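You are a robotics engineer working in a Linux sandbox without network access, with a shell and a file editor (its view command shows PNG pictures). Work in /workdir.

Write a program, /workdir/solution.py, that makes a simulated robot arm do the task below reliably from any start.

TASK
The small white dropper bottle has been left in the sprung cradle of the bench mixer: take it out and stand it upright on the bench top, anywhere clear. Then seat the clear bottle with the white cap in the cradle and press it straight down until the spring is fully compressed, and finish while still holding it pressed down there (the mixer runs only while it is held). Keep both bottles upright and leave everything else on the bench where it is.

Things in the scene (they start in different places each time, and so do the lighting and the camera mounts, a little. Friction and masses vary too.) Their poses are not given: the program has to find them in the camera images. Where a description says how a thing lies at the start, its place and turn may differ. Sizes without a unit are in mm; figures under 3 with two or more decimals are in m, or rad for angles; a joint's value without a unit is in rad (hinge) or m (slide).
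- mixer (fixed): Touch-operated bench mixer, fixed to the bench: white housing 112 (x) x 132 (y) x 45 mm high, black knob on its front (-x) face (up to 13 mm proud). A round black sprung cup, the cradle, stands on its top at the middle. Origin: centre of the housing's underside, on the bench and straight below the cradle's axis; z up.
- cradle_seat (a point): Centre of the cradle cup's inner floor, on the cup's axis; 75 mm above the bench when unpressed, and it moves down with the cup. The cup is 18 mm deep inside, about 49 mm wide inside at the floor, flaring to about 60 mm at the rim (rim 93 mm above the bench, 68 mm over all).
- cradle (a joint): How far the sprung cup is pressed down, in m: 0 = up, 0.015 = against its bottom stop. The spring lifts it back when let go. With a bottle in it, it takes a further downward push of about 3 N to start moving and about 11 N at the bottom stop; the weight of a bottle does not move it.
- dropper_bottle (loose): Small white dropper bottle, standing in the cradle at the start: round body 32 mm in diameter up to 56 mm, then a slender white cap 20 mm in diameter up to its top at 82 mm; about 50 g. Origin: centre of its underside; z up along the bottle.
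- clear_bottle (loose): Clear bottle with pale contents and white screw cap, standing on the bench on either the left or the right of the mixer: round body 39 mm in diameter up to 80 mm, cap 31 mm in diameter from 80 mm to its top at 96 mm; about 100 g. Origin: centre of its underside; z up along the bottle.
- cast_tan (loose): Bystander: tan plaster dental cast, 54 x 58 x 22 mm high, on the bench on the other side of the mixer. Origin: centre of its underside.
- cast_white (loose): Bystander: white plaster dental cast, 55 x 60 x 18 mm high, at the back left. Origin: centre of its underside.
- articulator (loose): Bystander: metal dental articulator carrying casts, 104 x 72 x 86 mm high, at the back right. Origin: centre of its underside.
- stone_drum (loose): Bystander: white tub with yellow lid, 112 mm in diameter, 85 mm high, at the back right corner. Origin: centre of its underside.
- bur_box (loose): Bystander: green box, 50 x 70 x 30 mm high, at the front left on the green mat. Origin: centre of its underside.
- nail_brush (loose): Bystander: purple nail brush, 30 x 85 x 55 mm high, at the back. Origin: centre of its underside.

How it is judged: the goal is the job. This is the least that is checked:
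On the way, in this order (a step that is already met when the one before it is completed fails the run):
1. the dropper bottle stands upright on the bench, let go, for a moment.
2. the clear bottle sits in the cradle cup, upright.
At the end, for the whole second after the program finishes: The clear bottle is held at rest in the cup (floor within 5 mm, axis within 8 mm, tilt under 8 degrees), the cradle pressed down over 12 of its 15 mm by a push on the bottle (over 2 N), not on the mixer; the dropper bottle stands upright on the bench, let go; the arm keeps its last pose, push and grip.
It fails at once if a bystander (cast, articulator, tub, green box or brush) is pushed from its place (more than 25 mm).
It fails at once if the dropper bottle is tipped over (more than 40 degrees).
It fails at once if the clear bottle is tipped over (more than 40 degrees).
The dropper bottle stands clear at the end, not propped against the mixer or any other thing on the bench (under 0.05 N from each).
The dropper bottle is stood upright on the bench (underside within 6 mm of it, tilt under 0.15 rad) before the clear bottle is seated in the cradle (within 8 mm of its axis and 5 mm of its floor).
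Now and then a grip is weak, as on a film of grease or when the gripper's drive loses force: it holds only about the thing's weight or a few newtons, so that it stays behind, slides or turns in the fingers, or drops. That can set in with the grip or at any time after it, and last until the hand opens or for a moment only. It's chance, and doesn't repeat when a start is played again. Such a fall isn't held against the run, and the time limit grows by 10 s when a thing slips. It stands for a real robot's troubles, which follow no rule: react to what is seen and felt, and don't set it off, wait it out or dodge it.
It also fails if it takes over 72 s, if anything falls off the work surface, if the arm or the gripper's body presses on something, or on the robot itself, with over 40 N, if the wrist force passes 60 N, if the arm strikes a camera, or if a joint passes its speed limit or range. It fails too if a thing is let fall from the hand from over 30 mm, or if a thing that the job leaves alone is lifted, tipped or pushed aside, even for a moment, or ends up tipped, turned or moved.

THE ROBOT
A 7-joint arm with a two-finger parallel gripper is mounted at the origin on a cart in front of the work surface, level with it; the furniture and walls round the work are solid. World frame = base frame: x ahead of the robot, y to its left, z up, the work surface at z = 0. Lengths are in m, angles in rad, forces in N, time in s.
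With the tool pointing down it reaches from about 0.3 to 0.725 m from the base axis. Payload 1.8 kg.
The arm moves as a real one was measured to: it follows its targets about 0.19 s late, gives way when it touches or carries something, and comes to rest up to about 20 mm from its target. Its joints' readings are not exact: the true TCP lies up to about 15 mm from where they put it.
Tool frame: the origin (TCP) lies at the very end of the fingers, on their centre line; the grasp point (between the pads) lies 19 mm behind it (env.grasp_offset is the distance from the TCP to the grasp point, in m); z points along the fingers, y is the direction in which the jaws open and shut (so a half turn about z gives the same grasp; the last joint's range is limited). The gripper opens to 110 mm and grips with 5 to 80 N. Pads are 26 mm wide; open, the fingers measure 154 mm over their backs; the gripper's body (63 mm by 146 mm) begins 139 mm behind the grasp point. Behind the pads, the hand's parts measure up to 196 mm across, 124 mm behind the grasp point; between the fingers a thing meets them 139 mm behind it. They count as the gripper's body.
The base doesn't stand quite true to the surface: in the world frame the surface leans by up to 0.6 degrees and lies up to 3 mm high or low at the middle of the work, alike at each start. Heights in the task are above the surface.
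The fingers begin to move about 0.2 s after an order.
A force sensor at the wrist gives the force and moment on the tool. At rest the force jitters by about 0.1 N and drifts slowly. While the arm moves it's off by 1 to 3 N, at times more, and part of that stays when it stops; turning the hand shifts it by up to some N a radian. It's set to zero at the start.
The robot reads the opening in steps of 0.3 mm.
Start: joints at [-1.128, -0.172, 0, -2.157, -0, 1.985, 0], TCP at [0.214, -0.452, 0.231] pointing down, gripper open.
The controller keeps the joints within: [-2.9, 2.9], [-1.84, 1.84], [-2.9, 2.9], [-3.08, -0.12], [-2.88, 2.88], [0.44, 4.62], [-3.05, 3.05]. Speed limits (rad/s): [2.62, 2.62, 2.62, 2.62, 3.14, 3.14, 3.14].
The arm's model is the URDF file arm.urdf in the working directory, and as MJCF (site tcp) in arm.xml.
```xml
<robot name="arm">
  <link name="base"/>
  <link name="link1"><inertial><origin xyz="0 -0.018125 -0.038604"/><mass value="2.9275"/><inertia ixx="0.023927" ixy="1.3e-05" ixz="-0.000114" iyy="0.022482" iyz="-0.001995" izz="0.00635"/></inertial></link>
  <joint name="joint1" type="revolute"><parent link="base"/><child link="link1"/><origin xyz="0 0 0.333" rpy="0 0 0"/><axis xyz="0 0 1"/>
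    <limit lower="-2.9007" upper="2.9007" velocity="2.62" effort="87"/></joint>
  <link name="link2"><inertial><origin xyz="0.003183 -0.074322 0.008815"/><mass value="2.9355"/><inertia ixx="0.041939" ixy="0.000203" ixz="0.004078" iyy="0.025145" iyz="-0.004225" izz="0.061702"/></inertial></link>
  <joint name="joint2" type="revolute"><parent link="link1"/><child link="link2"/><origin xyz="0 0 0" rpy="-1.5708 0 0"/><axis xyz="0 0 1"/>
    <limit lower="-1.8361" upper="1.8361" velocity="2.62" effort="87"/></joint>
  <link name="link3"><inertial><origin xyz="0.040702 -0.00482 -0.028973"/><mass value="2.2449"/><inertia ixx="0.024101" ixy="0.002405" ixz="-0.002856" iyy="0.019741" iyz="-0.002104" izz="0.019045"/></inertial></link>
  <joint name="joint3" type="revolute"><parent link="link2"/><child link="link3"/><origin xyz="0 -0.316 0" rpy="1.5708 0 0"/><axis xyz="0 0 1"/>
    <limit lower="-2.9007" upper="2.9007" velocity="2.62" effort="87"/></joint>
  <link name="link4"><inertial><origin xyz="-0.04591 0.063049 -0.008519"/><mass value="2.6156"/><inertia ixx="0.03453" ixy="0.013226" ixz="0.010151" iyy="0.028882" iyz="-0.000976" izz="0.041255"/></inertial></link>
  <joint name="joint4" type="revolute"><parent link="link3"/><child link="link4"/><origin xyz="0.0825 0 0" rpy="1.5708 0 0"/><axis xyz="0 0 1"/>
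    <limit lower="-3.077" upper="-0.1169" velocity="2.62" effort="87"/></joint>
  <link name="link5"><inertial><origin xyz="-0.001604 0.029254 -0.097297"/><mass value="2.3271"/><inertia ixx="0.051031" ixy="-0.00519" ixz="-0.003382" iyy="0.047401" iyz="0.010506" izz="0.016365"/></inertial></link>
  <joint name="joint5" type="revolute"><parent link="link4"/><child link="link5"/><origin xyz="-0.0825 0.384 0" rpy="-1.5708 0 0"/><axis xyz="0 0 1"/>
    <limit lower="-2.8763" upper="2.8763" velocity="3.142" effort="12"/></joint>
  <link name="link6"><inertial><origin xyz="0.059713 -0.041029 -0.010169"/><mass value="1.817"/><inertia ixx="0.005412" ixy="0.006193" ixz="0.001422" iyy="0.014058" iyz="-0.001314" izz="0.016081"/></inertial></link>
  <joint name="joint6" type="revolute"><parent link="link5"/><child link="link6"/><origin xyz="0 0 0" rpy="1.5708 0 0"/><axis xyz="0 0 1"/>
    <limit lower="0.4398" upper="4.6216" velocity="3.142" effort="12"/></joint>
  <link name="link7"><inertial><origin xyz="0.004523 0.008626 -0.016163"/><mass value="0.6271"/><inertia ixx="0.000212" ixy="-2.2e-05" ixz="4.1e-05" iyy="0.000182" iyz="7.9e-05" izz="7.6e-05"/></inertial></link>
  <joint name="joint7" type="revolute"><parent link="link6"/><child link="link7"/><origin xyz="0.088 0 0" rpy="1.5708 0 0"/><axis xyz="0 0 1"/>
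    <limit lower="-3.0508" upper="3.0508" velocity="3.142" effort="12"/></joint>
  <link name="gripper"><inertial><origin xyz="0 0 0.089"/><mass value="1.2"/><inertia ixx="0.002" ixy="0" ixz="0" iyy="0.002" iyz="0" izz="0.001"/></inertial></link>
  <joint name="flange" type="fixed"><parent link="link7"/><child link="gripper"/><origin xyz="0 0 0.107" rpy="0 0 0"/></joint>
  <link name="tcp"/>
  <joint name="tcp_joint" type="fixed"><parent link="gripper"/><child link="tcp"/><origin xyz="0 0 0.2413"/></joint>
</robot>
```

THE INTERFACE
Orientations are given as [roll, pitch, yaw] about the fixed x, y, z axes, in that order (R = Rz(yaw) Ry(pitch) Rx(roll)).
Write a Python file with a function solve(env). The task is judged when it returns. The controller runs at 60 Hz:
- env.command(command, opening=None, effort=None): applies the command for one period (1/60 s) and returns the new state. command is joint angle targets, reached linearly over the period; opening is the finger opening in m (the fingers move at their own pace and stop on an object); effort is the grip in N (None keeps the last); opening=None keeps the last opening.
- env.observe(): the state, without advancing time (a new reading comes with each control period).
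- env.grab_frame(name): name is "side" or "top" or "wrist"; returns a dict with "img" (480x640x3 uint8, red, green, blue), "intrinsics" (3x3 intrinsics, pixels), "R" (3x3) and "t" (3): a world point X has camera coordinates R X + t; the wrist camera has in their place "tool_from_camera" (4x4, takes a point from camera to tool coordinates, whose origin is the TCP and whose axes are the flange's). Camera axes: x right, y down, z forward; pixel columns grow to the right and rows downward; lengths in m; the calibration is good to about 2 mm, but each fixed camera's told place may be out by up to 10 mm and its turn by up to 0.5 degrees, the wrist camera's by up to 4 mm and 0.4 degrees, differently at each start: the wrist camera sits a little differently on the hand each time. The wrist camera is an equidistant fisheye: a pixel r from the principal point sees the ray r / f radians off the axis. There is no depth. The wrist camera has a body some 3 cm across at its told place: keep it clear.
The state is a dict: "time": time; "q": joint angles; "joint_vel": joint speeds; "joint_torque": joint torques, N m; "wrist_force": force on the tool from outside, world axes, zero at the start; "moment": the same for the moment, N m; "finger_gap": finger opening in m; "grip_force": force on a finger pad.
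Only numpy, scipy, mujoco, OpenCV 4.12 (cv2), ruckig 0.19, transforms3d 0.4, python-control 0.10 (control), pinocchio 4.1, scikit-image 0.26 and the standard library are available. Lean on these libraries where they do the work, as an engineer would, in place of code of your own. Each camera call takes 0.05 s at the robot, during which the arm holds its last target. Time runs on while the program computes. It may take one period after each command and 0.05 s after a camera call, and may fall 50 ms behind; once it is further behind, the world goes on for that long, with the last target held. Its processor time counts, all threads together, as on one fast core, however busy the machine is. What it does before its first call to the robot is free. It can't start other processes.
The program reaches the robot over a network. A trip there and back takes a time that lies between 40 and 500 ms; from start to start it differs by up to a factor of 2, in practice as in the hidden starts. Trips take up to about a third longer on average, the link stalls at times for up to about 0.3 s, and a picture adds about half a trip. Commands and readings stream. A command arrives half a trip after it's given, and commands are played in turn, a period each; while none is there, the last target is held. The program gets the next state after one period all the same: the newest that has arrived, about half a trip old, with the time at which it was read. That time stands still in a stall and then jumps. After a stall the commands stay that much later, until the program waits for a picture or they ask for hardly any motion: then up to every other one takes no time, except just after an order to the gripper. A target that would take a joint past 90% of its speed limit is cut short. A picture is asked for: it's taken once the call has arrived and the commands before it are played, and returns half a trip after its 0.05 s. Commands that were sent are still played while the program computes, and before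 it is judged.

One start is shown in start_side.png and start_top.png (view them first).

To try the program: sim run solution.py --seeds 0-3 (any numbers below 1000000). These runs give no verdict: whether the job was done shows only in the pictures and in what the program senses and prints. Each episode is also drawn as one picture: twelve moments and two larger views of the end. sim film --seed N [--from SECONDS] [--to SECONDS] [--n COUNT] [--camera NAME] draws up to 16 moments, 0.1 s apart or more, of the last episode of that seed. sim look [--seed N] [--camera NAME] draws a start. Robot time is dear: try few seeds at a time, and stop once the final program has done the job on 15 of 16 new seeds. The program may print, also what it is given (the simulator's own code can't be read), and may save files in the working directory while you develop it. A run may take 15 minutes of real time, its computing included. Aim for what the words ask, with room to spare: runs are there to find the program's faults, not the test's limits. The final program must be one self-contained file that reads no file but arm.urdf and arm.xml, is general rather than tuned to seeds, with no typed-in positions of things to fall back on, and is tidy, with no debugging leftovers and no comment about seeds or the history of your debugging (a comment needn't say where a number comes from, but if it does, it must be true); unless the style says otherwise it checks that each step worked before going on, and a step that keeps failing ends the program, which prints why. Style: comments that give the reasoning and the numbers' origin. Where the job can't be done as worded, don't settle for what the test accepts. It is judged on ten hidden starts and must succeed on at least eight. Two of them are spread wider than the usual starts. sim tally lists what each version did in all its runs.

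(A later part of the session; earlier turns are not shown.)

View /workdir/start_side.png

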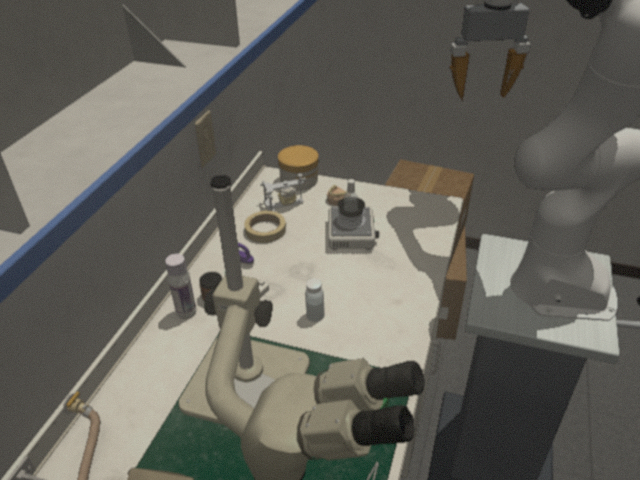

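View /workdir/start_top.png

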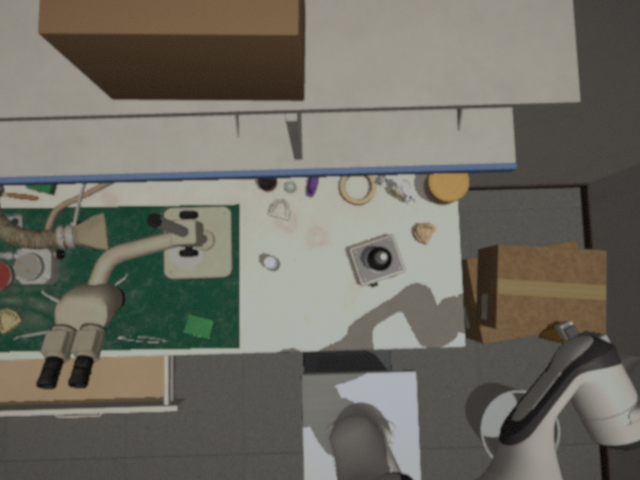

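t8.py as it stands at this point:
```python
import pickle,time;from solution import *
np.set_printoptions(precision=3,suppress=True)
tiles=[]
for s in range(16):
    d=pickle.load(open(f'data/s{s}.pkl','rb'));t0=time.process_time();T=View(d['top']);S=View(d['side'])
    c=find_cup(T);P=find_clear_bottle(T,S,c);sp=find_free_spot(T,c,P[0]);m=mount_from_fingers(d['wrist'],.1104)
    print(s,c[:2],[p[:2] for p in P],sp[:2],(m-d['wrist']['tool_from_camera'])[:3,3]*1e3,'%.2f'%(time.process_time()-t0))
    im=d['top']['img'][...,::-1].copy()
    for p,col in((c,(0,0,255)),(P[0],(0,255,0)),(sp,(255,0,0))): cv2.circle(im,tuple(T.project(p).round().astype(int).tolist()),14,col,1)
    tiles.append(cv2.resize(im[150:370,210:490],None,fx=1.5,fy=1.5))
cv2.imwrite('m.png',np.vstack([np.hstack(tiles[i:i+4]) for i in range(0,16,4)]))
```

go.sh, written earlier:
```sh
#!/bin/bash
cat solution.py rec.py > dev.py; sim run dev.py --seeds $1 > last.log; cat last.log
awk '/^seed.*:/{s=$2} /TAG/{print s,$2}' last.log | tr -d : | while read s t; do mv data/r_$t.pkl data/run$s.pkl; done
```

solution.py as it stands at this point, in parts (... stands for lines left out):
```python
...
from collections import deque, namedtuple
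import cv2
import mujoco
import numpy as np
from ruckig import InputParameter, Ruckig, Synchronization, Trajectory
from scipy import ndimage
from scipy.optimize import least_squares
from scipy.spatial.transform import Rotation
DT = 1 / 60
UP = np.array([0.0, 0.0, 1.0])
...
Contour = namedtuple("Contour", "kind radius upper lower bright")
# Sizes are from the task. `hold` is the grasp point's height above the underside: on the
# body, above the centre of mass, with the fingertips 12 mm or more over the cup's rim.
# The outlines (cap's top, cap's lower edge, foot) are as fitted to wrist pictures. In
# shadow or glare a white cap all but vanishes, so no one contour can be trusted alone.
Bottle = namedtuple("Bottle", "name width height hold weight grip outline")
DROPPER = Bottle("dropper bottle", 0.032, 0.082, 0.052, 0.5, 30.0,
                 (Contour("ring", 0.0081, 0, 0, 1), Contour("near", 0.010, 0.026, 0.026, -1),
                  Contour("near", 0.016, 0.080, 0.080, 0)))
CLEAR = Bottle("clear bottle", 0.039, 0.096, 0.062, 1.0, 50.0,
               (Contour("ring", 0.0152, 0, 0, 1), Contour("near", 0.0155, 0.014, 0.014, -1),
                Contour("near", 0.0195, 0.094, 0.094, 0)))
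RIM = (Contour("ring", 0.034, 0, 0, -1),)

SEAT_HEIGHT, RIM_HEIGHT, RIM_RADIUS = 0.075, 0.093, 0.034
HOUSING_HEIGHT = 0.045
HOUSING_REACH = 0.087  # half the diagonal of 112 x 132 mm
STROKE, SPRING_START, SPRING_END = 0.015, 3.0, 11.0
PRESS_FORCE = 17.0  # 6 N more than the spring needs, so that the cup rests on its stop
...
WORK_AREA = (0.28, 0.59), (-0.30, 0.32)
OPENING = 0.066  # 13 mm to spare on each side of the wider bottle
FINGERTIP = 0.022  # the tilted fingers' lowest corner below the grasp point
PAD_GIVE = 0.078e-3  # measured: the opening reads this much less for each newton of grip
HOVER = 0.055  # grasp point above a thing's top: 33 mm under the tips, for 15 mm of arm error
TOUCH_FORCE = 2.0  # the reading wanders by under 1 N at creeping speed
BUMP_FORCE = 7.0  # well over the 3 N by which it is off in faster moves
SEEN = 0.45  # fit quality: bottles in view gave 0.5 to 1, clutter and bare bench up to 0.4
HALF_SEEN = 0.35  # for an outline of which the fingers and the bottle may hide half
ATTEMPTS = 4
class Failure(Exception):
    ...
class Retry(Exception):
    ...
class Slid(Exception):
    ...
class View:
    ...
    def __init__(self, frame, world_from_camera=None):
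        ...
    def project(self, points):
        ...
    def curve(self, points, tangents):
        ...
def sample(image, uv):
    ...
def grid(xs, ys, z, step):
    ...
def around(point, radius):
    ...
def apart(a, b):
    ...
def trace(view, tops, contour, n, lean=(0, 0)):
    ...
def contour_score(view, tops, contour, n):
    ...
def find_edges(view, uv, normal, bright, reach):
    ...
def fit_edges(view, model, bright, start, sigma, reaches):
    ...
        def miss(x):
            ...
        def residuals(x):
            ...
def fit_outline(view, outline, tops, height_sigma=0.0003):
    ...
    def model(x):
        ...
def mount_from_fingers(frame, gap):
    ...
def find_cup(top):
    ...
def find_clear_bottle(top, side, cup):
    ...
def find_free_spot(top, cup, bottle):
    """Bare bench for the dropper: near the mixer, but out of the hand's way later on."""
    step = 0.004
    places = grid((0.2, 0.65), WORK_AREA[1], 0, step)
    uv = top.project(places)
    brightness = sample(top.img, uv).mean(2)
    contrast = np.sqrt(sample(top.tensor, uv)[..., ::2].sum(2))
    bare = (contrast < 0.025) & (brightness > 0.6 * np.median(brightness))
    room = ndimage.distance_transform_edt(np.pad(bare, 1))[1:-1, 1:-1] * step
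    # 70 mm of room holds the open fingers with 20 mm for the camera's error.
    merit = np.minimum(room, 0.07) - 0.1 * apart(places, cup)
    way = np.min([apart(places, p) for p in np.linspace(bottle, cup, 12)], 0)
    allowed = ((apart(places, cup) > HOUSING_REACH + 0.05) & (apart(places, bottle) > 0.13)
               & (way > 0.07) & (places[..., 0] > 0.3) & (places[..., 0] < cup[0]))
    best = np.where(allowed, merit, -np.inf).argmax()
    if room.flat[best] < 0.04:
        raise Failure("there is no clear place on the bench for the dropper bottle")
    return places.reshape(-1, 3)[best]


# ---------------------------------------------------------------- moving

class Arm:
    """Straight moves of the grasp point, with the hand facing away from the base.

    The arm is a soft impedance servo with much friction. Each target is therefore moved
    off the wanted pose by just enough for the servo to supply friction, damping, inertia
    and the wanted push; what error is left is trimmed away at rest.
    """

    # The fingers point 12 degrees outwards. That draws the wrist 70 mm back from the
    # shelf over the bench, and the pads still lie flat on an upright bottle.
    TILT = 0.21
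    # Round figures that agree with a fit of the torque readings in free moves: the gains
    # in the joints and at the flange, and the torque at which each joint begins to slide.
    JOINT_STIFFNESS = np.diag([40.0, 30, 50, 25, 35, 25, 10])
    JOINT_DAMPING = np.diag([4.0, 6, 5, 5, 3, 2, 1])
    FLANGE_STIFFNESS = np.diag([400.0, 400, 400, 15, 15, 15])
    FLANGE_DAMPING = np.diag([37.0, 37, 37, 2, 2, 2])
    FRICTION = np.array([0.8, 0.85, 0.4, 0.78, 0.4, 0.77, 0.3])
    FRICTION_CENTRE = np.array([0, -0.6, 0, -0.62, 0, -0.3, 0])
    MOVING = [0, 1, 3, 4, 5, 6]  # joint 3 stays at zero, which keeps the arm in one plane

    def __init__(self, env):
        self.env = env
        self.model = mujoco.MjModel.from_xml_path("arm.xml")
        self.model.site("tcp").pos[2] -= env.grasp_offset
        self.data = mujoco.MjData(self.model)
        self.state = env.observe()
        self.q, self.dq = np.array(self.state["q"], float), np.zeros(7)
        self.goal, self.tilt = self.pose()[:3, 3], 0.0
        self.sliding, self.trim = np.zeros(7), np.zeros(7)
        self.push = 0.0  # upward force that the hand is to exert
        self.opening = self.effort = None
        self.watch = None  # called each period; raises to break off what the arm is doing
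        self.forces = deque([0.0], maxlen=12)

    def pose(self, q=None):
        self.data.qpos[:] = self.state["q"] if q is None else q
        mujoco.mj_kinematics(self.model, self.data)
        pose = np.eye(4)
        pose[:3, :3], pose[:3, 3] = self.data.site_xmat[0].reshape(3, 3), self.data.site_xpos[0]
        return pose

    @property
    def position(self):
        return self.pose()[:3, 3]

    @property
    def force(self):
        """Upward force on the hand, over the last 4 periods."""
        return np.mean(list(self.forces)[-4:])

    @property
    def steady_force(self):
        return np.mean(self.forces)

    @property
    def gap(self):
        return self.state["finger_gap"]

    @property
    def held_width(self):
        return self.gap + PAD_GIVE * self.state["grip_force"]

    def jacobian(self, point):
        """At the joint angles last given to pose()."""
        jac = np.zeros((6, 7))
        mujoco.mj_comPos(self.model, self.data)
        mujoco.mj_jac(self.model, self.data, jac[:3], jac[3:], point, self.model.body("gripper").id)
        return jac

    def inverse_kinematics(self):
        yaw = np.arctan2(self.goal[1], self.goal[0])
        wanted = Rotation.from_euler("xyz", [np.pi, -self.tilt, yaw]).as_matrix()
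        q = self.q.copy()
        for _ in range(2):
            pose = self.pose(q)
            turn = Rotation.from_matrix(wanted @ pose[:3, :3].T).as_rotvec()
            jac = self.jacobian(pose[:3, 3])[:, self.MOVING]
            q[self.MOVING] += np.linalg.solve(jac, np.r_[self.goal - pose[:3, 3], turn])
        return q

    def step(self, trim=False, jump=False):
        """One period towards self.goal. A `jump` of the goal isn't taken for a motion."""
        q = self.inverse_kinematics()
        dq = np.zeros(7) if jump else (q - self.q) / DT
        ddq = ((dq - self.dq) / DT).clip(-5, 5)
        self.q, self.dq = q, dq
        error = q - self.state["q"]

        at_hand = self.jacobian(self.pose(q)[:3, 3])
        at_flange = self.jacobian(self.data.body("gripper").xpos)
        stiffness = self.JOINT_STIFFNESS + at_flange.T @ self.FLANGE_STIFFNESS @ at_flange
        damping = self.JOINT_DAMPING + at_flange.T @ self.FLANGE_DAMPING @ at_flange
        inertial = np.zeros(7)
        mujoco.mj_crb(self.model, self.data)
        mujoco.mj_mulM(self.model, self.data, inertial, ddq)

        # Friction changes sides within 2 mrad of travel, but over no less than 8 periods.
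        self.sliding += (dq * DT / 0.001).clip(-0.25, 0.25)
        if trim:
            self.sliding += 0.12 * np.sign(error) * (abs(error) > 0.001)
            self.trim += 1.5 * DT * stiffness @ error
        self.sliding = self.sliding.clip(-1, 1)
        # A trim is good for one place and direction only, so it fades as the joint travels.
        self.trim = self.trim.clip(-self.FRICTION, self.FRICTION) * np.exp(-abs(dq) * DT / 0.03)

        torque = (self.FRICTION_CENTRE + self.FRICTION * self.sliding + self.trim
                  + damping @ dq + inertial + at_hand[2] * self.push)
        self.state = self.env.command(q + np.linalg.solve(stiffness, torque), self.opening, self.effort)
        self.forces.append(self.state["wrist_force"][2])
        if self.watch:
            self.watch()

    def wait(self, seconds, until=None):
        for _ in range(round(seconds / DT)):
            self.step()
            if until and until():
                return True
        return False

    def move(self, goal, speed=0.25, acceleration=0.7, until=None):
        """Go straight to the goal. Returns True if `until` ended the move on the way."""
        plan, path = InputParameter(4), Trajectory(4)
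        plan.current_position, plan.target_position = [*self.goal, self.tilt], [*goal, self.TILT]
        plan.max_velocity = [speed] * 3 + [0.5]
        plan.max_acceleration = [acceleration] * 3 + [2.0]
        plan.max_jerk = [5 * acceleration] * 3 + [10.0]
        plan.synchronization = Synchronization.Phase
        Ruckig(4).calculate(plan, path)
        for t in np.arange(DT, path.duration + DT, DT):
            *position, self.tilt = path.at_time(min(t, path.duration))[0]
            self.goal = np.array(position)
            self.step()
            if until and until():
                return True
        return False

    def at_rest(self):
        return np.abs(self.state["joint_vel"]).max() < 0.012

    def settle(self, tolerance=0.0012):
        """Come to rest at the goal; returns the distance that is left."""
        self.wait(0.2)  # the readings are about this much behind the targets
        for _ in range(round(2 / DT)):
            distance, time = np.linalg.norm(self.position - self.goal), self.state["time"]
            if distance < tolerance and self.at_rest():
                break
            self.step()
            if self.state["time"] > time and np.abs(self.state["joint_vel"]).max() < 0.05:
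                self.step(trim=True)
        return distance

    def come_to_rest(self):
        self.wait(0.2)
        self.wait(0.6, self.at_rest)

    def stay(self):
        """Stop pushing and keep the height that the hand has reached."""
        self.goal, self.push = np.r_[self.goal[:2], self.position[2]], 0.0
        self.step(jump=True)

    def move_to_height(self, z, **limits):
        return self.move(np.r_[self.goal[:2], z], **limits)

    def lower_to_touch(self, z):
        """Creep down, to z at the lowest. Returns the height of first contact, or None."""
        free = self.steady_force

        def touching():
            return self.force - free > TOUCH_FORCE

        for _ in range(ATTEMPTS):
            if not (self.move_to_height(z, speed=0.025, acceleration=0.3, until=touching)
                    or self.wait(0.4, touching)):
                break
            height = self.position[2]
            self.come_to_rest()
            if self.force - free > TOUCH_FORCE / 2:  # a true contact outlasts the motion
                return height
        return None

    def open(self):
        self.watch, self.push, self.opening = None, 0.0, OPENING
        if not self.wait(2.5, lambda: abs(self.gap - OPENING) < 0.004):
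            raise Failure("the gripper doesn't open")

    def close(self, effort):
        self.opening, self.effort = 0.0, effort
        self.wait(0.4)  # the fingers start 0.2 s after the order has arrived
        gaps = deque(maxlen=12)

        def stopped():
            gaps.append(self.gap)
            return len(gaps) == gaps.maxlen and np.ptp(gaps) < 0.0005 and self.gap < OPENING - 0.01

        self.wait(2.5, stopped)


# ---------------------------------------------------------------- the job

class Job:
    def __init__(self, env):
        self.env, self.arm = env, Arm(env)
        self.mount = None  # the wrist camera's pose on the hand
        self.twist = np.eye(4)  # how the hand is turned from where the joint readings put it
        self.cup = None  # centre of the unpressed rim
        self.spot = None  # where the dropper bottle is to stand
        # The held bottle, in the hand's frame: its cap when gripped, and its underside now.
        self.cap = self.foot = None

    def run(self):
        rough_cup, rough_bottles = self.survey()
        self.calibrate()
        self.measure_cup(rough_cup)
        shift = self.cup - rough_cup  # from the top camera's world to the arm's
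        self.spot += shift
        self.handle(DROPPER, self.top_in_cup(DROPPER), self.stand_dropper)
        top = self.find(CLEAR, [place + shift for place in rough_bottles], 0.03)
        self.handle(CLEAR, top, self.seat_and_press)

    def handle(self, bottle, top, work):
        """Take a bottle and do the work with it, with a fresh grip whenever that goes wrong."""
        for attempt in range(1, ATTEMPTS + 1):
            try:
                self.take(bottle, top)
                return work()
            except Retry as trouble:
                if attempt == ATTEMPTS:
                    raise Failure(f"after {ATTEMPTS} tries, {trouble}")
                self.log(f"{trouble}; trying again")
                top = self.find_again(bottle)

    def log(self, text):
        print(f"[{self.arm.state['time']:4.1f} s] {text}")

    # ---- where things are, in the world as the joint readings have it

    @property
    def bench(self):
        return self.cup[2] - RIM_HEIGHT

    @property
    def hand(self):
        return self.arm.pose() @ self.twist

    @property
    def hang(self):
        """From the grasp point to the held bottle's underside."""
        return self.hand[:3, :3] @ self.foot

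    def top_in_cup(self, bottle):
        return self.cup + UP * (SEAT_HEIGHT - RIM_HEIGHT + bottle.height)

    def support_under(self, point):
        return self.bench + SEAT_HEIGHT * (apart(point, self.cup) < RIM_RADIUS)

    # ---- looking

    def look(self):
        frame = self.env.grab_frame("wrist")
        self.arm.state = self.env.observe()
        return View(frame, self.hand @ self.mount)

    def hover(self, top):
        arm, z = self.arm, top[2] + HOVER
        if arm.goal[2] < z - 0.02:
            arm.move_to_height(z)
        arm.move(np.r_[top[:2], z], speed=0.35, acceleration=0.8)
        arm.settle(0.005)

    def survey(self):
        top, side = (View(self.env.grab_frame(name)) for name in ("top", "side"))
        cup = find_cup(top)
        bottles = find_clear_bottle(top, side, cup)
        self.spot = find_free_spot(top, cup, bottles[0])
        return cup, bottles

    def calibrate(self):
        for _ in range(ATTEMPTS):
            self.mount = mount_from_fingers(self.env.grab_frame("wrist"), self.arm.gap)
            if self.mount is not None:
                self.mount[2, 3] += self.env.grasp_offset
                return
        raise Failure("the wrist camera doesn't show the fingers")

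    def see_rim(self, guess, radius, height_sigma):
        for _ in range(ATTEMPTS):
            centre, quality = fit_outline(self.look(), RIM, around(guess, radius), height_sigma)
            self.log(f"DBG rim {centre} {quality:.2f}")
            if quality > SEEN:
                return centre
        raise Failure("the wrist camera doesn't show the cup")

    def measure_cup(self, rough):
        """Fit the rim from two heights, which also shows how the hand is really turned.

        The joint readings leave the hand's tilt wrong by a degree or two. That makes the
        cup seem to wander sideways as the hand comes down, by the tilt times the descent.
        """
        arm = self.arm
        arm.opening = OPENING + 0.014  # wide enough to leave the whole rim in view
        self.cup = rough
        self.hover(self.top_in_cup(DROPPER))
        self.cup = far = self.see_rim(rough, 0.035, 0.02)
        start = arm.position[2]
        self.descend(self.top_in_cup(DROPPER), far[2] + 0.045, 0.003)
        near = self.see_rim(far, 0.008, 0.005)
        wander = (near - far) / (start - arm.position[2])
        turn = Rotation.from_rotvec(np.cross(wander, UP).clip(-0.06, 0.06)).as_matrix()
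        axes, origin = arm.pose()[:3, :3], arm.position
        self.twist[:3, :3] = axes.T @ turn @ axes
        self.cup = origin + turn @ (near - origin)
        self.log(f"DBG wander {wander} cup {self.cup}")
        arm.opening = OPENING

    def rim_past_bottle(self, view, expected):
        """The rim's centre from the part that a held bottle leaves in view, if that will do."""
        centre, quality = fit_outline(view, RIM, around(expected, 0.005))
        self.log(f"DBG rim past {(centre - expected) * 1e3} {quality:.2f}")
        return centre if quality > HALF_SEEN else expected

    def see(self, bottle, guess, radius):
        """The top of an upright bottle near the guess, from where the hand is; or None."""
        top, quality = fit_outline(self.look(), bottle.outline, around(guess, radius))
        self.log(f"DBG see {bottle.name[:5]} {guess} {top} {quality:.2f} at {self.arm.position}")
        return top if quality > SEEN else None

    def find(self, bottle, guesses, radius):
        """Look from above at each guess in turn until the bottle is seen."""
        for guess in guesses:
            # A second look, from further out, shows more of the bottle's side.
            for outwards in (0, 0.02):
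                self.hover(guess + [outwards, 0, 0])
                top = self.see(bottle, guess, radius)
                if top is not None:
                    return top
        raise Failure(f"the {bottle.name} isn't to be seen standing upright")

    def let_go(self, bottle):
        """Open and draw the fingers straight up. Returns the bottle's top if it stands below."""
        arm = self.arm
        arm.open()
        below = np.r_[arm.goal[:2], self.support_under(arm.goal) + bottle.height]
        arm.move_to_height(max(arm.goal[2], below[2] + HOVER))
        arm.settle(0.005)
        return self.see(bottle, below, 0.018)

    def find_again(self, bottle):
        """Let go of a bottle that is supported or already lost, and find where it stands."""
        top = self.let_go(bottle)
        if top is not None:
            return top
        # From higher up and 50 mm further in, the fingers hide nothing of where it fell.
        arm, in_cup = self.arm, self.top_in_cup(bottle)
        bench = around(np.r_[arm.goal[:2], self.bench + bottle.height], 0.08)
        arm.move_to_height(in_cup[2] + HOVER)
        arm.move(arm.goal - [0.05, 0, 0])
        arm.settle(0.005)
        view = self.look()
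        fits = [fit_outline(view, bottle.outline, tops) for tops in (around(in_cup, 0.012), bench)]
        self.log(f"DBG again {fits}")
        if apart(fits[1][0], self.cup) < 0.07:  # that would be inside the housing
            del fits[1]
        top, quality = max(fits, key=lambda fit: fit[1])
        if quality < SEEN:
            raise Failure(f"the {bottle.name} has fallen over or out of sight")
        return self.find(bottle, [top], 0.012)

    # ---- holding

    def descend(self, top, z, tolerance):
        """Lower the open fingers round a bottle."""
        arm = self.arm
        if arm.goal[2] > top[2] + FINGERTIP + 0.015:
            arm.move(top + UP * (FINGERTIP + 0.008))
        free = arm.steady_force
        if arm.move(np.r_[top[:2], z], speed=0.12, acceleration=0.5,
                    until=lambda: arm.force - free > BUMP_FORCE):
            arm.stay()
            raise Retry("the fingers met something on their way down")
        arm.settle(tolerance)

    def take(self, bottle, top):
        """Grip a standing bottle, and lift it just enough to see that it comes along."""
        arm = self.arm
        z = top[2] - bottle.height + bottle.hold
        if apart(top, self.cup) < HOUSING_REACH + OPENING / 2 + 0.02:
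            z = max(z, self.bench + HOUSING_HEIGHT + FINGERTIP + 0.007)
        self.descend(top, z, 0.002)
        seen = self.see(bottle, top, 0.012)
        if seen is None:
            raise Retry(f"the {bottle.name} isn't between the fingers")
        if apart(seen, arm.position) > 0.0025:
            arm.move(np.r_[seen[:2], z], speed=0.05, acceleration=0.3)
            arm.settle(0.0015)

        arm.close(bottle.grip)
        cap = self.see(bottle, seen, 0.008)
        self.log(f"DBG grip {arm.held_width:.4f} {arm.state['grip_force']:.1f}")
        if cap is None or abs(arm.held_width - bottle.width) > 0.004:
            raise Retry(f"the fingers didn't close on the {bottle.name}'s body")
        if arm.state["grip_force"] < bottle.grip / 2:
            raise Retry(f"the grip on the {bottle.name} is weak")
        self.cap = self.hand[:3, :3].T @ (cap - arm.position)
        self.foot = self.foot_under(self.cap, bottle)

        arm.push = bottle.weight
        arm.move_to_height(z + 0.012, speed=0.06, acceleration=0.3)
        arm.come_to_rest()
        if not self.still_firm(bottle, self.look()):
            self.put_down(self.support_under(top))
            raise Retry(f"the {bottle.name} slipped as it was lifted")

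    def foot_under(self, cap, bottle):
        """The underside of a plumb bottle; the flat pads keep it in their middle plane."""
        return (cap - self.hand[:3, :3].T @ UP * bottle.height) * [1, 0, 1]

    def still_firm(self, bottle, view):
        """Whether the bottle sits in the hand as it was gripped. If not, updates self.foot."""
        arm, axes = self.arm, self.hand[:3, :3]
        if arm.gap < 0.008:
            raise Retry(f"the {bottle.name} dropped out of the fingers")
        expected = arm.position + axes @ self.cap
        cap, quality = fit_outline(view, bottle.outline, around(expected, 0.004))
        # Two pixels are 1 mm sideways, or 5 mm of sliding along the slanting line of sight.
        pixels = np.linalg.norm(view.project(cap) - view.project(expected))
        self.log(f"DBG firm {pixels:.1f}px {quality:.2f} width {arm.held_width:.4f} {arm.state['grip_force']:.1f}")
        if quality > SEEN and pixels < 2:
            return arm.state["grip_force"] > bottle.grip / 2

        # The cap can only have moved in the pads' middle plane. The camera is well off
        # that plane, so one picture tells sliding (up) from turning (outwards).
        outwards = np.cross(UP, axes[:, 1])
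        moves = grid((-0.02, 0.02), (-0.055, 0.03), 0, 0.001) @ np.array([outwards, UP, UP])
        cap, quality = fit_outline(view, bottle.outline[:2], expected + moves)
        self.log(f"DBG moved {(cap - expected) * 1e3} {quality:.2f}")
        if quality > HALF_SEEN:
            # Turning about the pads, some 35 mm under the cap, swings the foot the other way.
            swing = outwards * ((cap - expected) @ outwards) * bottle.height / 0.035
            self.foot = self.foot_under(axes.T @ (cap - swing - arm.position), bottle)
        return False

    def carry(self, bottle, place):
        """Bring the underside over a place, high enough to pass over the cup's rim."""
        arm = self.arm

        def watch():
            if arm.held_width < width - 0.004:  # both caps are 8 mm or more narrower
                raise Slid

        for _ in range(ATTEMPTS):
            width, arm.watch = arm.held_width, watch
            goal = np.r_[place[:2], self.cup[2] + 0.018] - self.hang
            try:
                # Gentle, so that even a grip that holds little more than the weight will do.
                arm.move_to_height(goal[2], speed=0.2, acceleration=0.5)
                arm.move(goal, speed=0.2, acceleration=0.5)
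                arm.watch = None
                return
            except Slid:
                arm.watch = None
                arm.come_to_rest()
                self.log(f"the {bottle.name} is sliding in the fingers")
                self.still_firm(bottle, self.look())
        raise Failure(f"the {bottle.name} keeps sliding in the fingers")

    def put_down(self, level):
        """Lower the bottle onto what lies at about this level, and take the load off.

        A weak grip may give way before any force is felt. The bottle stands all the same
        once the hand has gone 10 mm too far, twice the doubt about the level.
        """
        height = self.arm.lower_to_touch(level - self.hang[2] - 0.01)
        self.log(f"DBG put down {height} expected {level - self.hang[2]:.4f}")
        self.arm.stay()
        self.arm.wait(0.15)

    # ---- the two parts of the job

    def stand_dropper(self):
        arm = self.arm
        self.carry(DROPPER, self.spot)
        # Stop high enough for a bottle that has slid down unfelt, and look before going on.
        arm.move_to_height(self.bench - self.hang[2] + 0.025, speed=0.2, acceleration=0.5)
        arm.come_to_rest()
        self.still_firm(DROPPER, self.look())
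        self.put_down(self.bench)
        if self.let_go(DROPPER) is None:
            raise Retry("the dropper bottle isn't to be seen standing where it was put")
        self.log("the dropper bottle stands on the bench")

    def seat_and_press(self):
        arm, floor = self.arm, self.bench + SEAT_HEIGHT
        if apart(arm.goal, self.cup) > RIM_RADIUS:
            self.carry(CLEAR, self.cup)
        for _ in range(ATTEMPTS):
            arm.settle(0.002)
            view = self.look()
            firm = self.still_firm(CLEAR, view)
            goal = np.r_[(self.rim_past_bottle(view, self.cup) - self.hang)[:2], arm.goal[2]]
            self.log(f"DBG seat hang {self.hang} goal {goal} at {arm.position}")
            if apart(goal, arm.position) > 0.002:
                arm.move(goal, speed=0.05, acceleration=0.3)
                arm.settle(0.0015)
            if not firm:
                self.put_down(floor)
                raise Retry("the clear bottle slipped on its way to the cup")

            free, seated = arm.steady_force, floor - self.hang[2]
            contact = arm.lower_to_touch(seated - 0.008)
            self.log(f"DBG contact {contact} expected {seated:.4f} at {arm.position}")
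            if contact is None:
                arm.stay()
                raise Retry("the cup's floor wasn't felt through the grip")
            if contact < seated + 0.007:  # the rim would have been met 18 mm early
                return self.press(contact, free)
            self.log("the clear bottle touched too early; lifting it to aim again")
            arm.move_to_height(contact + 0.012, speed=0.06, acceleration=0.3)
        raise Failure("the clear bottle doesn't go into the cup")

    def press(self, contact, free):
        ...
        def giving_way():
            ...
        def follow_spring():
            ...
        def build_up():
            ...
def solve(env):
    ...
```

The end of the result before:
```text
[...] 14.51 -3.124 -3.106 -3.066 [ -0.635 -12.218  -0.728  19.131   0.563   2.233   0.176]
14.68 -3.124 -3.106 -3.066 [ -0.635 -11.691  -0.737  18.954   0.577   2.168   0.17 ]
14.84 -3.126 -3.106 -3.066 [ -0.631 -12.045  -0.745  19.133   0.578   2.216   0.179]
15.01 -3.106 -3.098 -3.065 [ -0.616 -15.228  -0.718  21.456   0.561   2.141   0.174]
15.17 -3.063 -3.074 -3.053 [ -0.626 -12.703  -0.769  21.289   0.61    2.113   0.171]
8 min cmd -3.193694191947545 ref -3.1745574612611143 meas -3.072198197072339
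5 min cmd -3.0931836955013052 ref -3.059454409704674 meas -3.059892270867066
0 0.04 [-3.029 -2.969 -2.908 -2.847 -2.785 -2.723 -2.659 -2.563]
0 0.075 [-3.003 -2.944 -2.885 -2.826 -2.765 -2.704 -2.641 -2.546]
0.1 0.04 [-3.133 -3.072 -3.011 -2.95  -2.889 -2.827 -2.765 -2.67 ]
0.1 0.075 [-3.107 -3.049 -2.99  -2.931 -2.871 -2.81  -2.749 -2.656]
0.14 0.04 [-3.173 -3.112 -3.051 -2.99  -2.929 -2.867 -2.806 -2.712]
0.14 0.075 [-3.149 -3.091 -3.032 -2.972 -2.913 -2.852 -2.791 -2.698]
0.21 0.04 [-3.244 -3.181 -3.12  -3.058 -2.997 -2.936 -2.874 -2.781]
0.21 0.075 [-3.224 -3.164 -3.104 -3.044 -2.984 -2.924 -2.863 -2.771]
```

```bash
cd /workdir; python - <<'E'
s=open('solution.py').read()
def between(a,b,new):
    global s
    i=s.index(a);j=s.index(b,i);s=s[:i]+new+s[j:]
def rep(a,b):
    global s
    assert s.count(a)==1,a
    s=s.replace(a,b)
rep('Contour("near", 0.016, 0.080, 0.080, 0)','Contour("near", 0.0168, 0.080, 0.080, 0)')
between('    allowed = ((apart','    best = np.where','''    # Near the base the hand can't lean much (see Arm.lean_for), and it has to if the
    # mixer is far back, by the shelf; so the further back that is, the further out this.
    reach = np.linalg.norm(places, axis=2)
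    allowed = ((apart(places, cup) > HOUSING_REACH + 0.05) & (apart(places, bottle) > 0.13)
               & (way > 0.07) & (reach > max(0.35, cup[0] - 0.14)) & (places[..., 0] < cup[0]))
''')
between('    # The fingers point 12','    # Round figures','')
rep('''        self.goal, self.tilt = self.pose()[:3, 3], 0.0
''','''        self.goal = self.pose()[:3, 3]
        self.tilt = self.wanted_tilt = 0.0
''')
rep("[*goal, self.TILT]","[*goal, self.wanted_tilt]")
rep('''    def pose(self, q=None):''','''    def lean_for(self, nearest):
        """Choose the hand's tilt for work whose nearest point to the base is given.

        Fingers that point 0.21 rad outwards draw the wrist 70 mm back from the shelf over
        the bench, and the pads still lie flat on an upright bottle. But the elbow folds
        further for it: by the arm's model it stays 0.1 rad from its limit at bench level
        only beyond a reach of 0.32 m plus 0.33 m for each radian of tilt.
        """
        self.wanted_tilt = np.clip((np.hypot(*nearest[:2]) - 0.32) / 0.33, 0, 0.21)

    def pose(self, q=None):''')
rep('''pose[:3, 3], turn])
        return q
''','''pose[:3, 3], turn])
        low, high = self.model.jnt_range.T
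        if np.any((q < low + 0.03) | (q > high - 0.03)):
            raise Failure(f"the hand can't reach {self.goal.round(3)}")
        return q
''')
rep('''        """Come to rest at the goal; returns the distance that is left."""''','''        """Come to rest at the goal."""''')
rep('''                break
            self.step()
            if self.state["time"] > time and np.abs(self.state["joint_vel"]).max() < 0.05:
                self.step(trim=True)
        return distance
''','''                return
            self.step()
            # Trim only on fresh readings of an arm that has all but stopped.
            if self.state["time"] > time and np.abs(self.state["joint_vel"]).max() < 0.05:
                self.step(trim=True)
        if distance > tolerance + 0.005:
            raise Failure(f"the hand stays {distance * 1e3:.0f} mm from where it is sent")
''')
rep("def settle(self, tolerance=0.0012)","def settle(self, tolerance)")
rep('''        self.calibrate()
        self.measure_cup''','''        self.calibrate()
        self.arm.lean_for(self.spot)
        self.measure_cup''')
rep('''        top = self.find(CLEAR, [place''','''        self.arm.lean_for(min(self.cup, rough_bottles[0], key=lambda p: np.hypot(*p[:2])))
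        top = self.find(CLEAR, [place''')
rep('''    def see(self, bottle, guess, radius):''','''    def see(self, bottle, guess, radius, least=SEEN):''')
rep("return top if quality > SEEN else None","return top if quality > least else None")
rep("cap = self.see(bottle, seen, 0.008)","cap = self.see(bottle, seen, 0.008, HALF_SEEN)")
rep("if quality > SEEN and pixels < 2","if quality > HALF_SEEN and pixels < 2")
between('    def put_down','    # ---- the two parts','''    def put_down(self, bottle, level):
        """Lower the bottle until it is known to stand on what lies at about this level."""
        arm = self.arm
        for beyond in (0.01, 0.02):  # the level is known to about 5 mm
            h = arm.lower_to_touch(level - self.hang[2] - beyond)
            self.log(f"DBG put down {h} expected {level - self.hang[2]:.4f}")
            if h is not None:
                break
            # A weak grip gives way before any force is felt: the bottle then rises in the hand.
            before = self.hang[2]
            self.still_firm(bottle, self.look())
            if self.hang[2] > before + 0.004:
                break
        else:
            raise Failure(f"nothing is felt under the {bottle.name}")
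        arm.stay()
        arm.wait(0.15)

''')
rep("self.put_down(self.support_under(top))","self.put_down(bottle, self.support_under(top))")
rep("self.put_down(self.bench)","self.put_down(DROPPER, self.bench)")
rep("self.put_down(floor)","self.put_down(CLEAR, floor)")
rep('''                arm.stay()
                raise Retry("the cup's floor''','''                self.put_down(CLEAR, floor)
                raise Retry("the cup's floor''')
open('solution.py','w').write(s)
E
python t8.py | cut -c1-140; ./go.sh 7-8;
```

View /workdir/m.png

```text
0 [ 0.496 -0.068] [array([0.517, 0.183]), array([0.484, 0.228]), array([ 0.589, -0.264])] [ 0.36  -0.044] [ 2.419 -1.69   2.786] 0.37
1 [0.442 0.072] [array([ 0.49 , -0.189]), array([ 0.475, -0.237]), array([0.544, 0.3  ])] [ 0.348 -0.044] [1.864 2.048 1.746] 0.28
2 [0.508 0.022] [array([0.469, 0.237]), array([0.466, 0.186]), array([0.484, 0.285])] [0.372 0.04 ] [ 2.874 -1.305  0.575] 0.28
3 [ 0.518 -0.072] [array([0.448, 0.246]), array([0.571, 0.282]), array([0.58 , 0.216])] [ 0.384 -0.104] [-0.024 -0.689  3.171] 0.27
4 [0.518 0.024] [array([ 0.466, -0.198]), array([ 0.493, -0.153]), array([0.535, 0.288])] [0.38  0.044] [-0.559 -0.884 -1.428] 0.27
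5 [ 0.482 -0.062] [array([0.463, 0.258]), array([0.439, 0.303]), array([0.538, 0.288])] [ 0.352 -0.016] [-2.888 -1.632 -0.307] 0.28
6 [0.522 0.028] [array([ 0.493, -0.264]), array([0.586, 0.168]), array([ 0.508, -0.213])] [0.384 0.036] [ 0.47  -1.859  4.37 ] 0.28
7 [ 0.476 -0.018] [array([ 0.529, -0.264]), array([0.559, 0.222]), array([0.571, 0.291])] [ 0.432 -0.16 ] [0.691 0.154 2.079] 0.29
8 [ 0.448 -0.026] [array([0.514, 0.177]), array([0.496, 0.129]), array([0.538, 0.285])] [ 0.4   -0.164] [0.983 0.578 2.123] 0.28
9 [0.53  0.018] [array([0.397, 0.198]), array([0.373, 0.243]), array([0.544, 0.294])] [ 0.392 -0.02 ] [-0.138 -2.382  1.774] 0.27
10 [ 0.498 -0.07 ] [array([ 0.442, -0.21 ]), array([ 0.457, -0.156]), array([0.55 , 0.291])] [ 0.36 -0.06] [ 2.464  1.95  -0.644] 0.27
11 [ 0.47  -0.096] [array([ 0.454, -0.219]), array([0.586, 0.24 ]), array([0.565, 0.288])] [0.468 0.048] [ 3.302 -2.106 -0.732] 0.27
12 [0.496 0.086] [array([ 0.466, -0.168]), array([ 0.49 , -0.213]), array([ 0.49 , -0.123])] [0.36  0.104] [-1.169 -0.141  3.945] 0.28
13 [0.498 0.006] [array([ 0.484, -0.204]), array([ 0.448, -0.24 ]), array([ 0.448, -0.168])] [0.36 0.  ] [ 0.007 -2.878  2.269] 0.27
14 [ 0.45 -0.04] [array([0.514, 0.264]), array([0.574, 0.297]), array([0.562, 0.192])] [0.408 0.1  ] [ 1.678 -1.452  1.756] 0.29
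15 [0.478 0.016] [array([ 0.448, -0.231]), array([ 0.421, -0.186]), array([0.535, 0.291])] [ 0.392 -0.096] [-0.044  3.14   3.805] 0.29
seed 7: ran (31.07 s, 0.27 s of it while the program computed)
  peaks (forces smoothed over 0.04 s; joint_speed as a share of its limit): {'wrist_N': 15.79, 'joint_speed': 0.39}
  printed:
    [ 3.0 s] DBG rim [ 0.482  -0.022   0.0897] 0.96
    [ 4.9 s] DBG rim [ 0.4811 -0.0206  0.093 ] 0.90
    [ 4.9 s] DBG wander [-0.012   0.0193  0.0435] cup [ 0.4806 -0.0197  0.0931]
    [ 5.7 s] DBG see dropp [ 0.4806 -0.0197  0.1571] [ 0.4773 -0.0159  0.1571] 0.97 at [ 0.4805 -0.0196  0.1272]
    [ 7.1 s] DBG see dropp [ 0.4773 -0.0159  0.1571] [ 0.4774 -0.0142  0.1572] 0.89 at [ 0.4777 -0.016   0.1269]
    [ 7.1 s] DBG grip 0.0310 30.0
    [ 8.1 s] DBG firm 0.3px 0.83 width 0.0310 30.0
    [11.8 s] DBG firm 0.6px 0.81 width 0.0310 30.0
    [13.5 s] DBG put down 0.05140304717189778 expected 0.0518
    [15.4 s] DBG see dropp [ 0.4369 -0.1626  0.0821] [ 0.4386 -0.1639  0.0821] 0.78 at [ 0.4377 -0.1637  0.1373]
    [15.4 s] the dropper bottle stands on the bench
    [16.9 s] DBG see clear [ 0.5336 -0.2657  0.0961] [ 0.5306 -0.2698  0.096 ] 0.85 at [ 0.5328 -0.2652  0.1517]
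    [18.9 s] DBG see clear [ 0.5306 -0.2698  0.096 ] [ 0.5304 -0.2693  0.0962] 0.91 at [ 0.5296 -0.2692  0.0635]
    [19.7 s] DBG see clear [ 0.5304 -0.2693  0.0962] [ 0.5306 -0.2693  0.0964] 0.70 at [ 0.5296 -0.2692  0.0634]
    [19.7 s] DBG grip 0.0389 50.0
    [20.7 s] DBG firm 0.1px 0.75 width 0.0389 50.0
    [24.1 s] DBG firm 0.5px 0.77 width 0.0389 50.0
    [24.1 s] DBG rim past [-0.1048 -0.0866  0.0327] 0.46
    [24.1 s] DBG seat hang [ 0.0009  0.0011 -0.063 ] goal [ 0.4796 -0.021   0.1741] at [ 0.4797 -0.0203  0.1735]
    [26.1 s] DBG contact 0.1353449163224319 expected 0.1381 at [ 0.4793 -0.0202  0.1352]
    [29.5 s] DBG rim past [-0.2588  0.2083  0.0098] 0.50
    [29.5 s] DBG firm 0.4px 0.79 width 0.0389 50.0
    [29.7 s] holding the clear bottle pressed down: 17.0 N, 14.8 mm of travel, 0.9 mm off the cup's axis
    TAG d2160bb9
seed 8: ran (30.7 s, 0.28 s of it while the program computed)
  peaks (forces smoothed over 0.04 s; joint_speed as a share of its limit): {'wrist_N': 16.07, 'joint_speed': 0.37}
  printed:
    [ 2.9 s] DBG rim [ 0.4595 -0.0224  0.0893] 0.94
    [ 4.8 s] DBG rim [ 0.4586 -0.022   0.092 ] 0.96
    [ 4.8 s] DBG wander [-0.0126  0.0059  0.0344] cup [ 0.458  -0.0217  0.092 ]
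    [ 5.6 s] DBG see dropp [ 0.458  -0.0217  0.156 ] [ 0.4535 -0.0216  0.1561] 0.98 at [ 0.458  -0.0212  0.126 ]
    [ 7.0 s] DBG see dropp [ 0.4535 -0.0216  0.1561] [ 0.4538 -0.0196  0.1562] 0.87 at [ 0.4539 -0.021   0.1259]
    [ 7.0 s] DBG grip 0.0310 30.0
    [ 8.0 s] DBG firm 0.3px 0.82 width 0.0310 30.0
    [11.5 s] DBG firm 0.1px 0.78 width 0.0310 30.0
    [13.0 s] DBG put down 0.05024141519480593 expected 0.0507
    [14.9 s] DBG see dropp [ 0.4102 -0.1599  0.081 ] [ 0.4123 -0.1621  0.081 ] 0.80 at [ 0.4113 -0.1604  0.1363]
    [14.9 s] the dropper bottle stands on the bench
    [16.8 s] DBG see clear [0.524  0.1813 0.095 ] [0.5224 0.1838 0.095 ] 0.78 at [0.5235 0.1808 0.1505]
    [18.8 s] DBG see clear [0.5224 0.1838 0.095 ] [0.5216 0.1853 0.0949] 0.91 at [0.5218 0.1832 0.0623]
    [19.6 s] DBG see clear [0.5216 0.1853 0.0949] [0.5217 0.1854 0.095 ] 0.81 at [0.5219 0.1832 0.0622]
    [19.6 s] DBG grip 0.0392 49.8
    [20.8 s] DBG firm 0.1px 0.82 width 0.0392 49.7
    [23.9 s] DBG firm 0.1px 0.83 width 0.0392 49.7
    [23.9 s] DBG rim past [ 0.1284 -0.5453 -0.0058] 0.48
    [23.9 s] DBG seat hang [ 0.0005  0.0003 -0.0632] goal [ 0.4577 -0.0226  0.1731] at [ 0.458  -0.0225  0.1726]
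    [25.8 s] DBG contact 0.13597616455156739 expected 0.1371 at [ 0.458  -0.0227  0.1356]
    [29.1 s] DBG rim past [-0.1595  0.0684 -0.04  ] 0.45
    [29.1 s] DBG firm 0.3px 0.78 width 0.0392 49.9
    [29.3 s] holding the clear bottle pressed down: 17.4 N, 15.2 mm of travel, 0.6 mm off the cup's axis
    TAG c45c01dc
seed 7 drawn, picture: /workdir/pics/film_30_7.png
seed 8 drawn, picture: /workdir/pics/film_30_8.png
2 run
```

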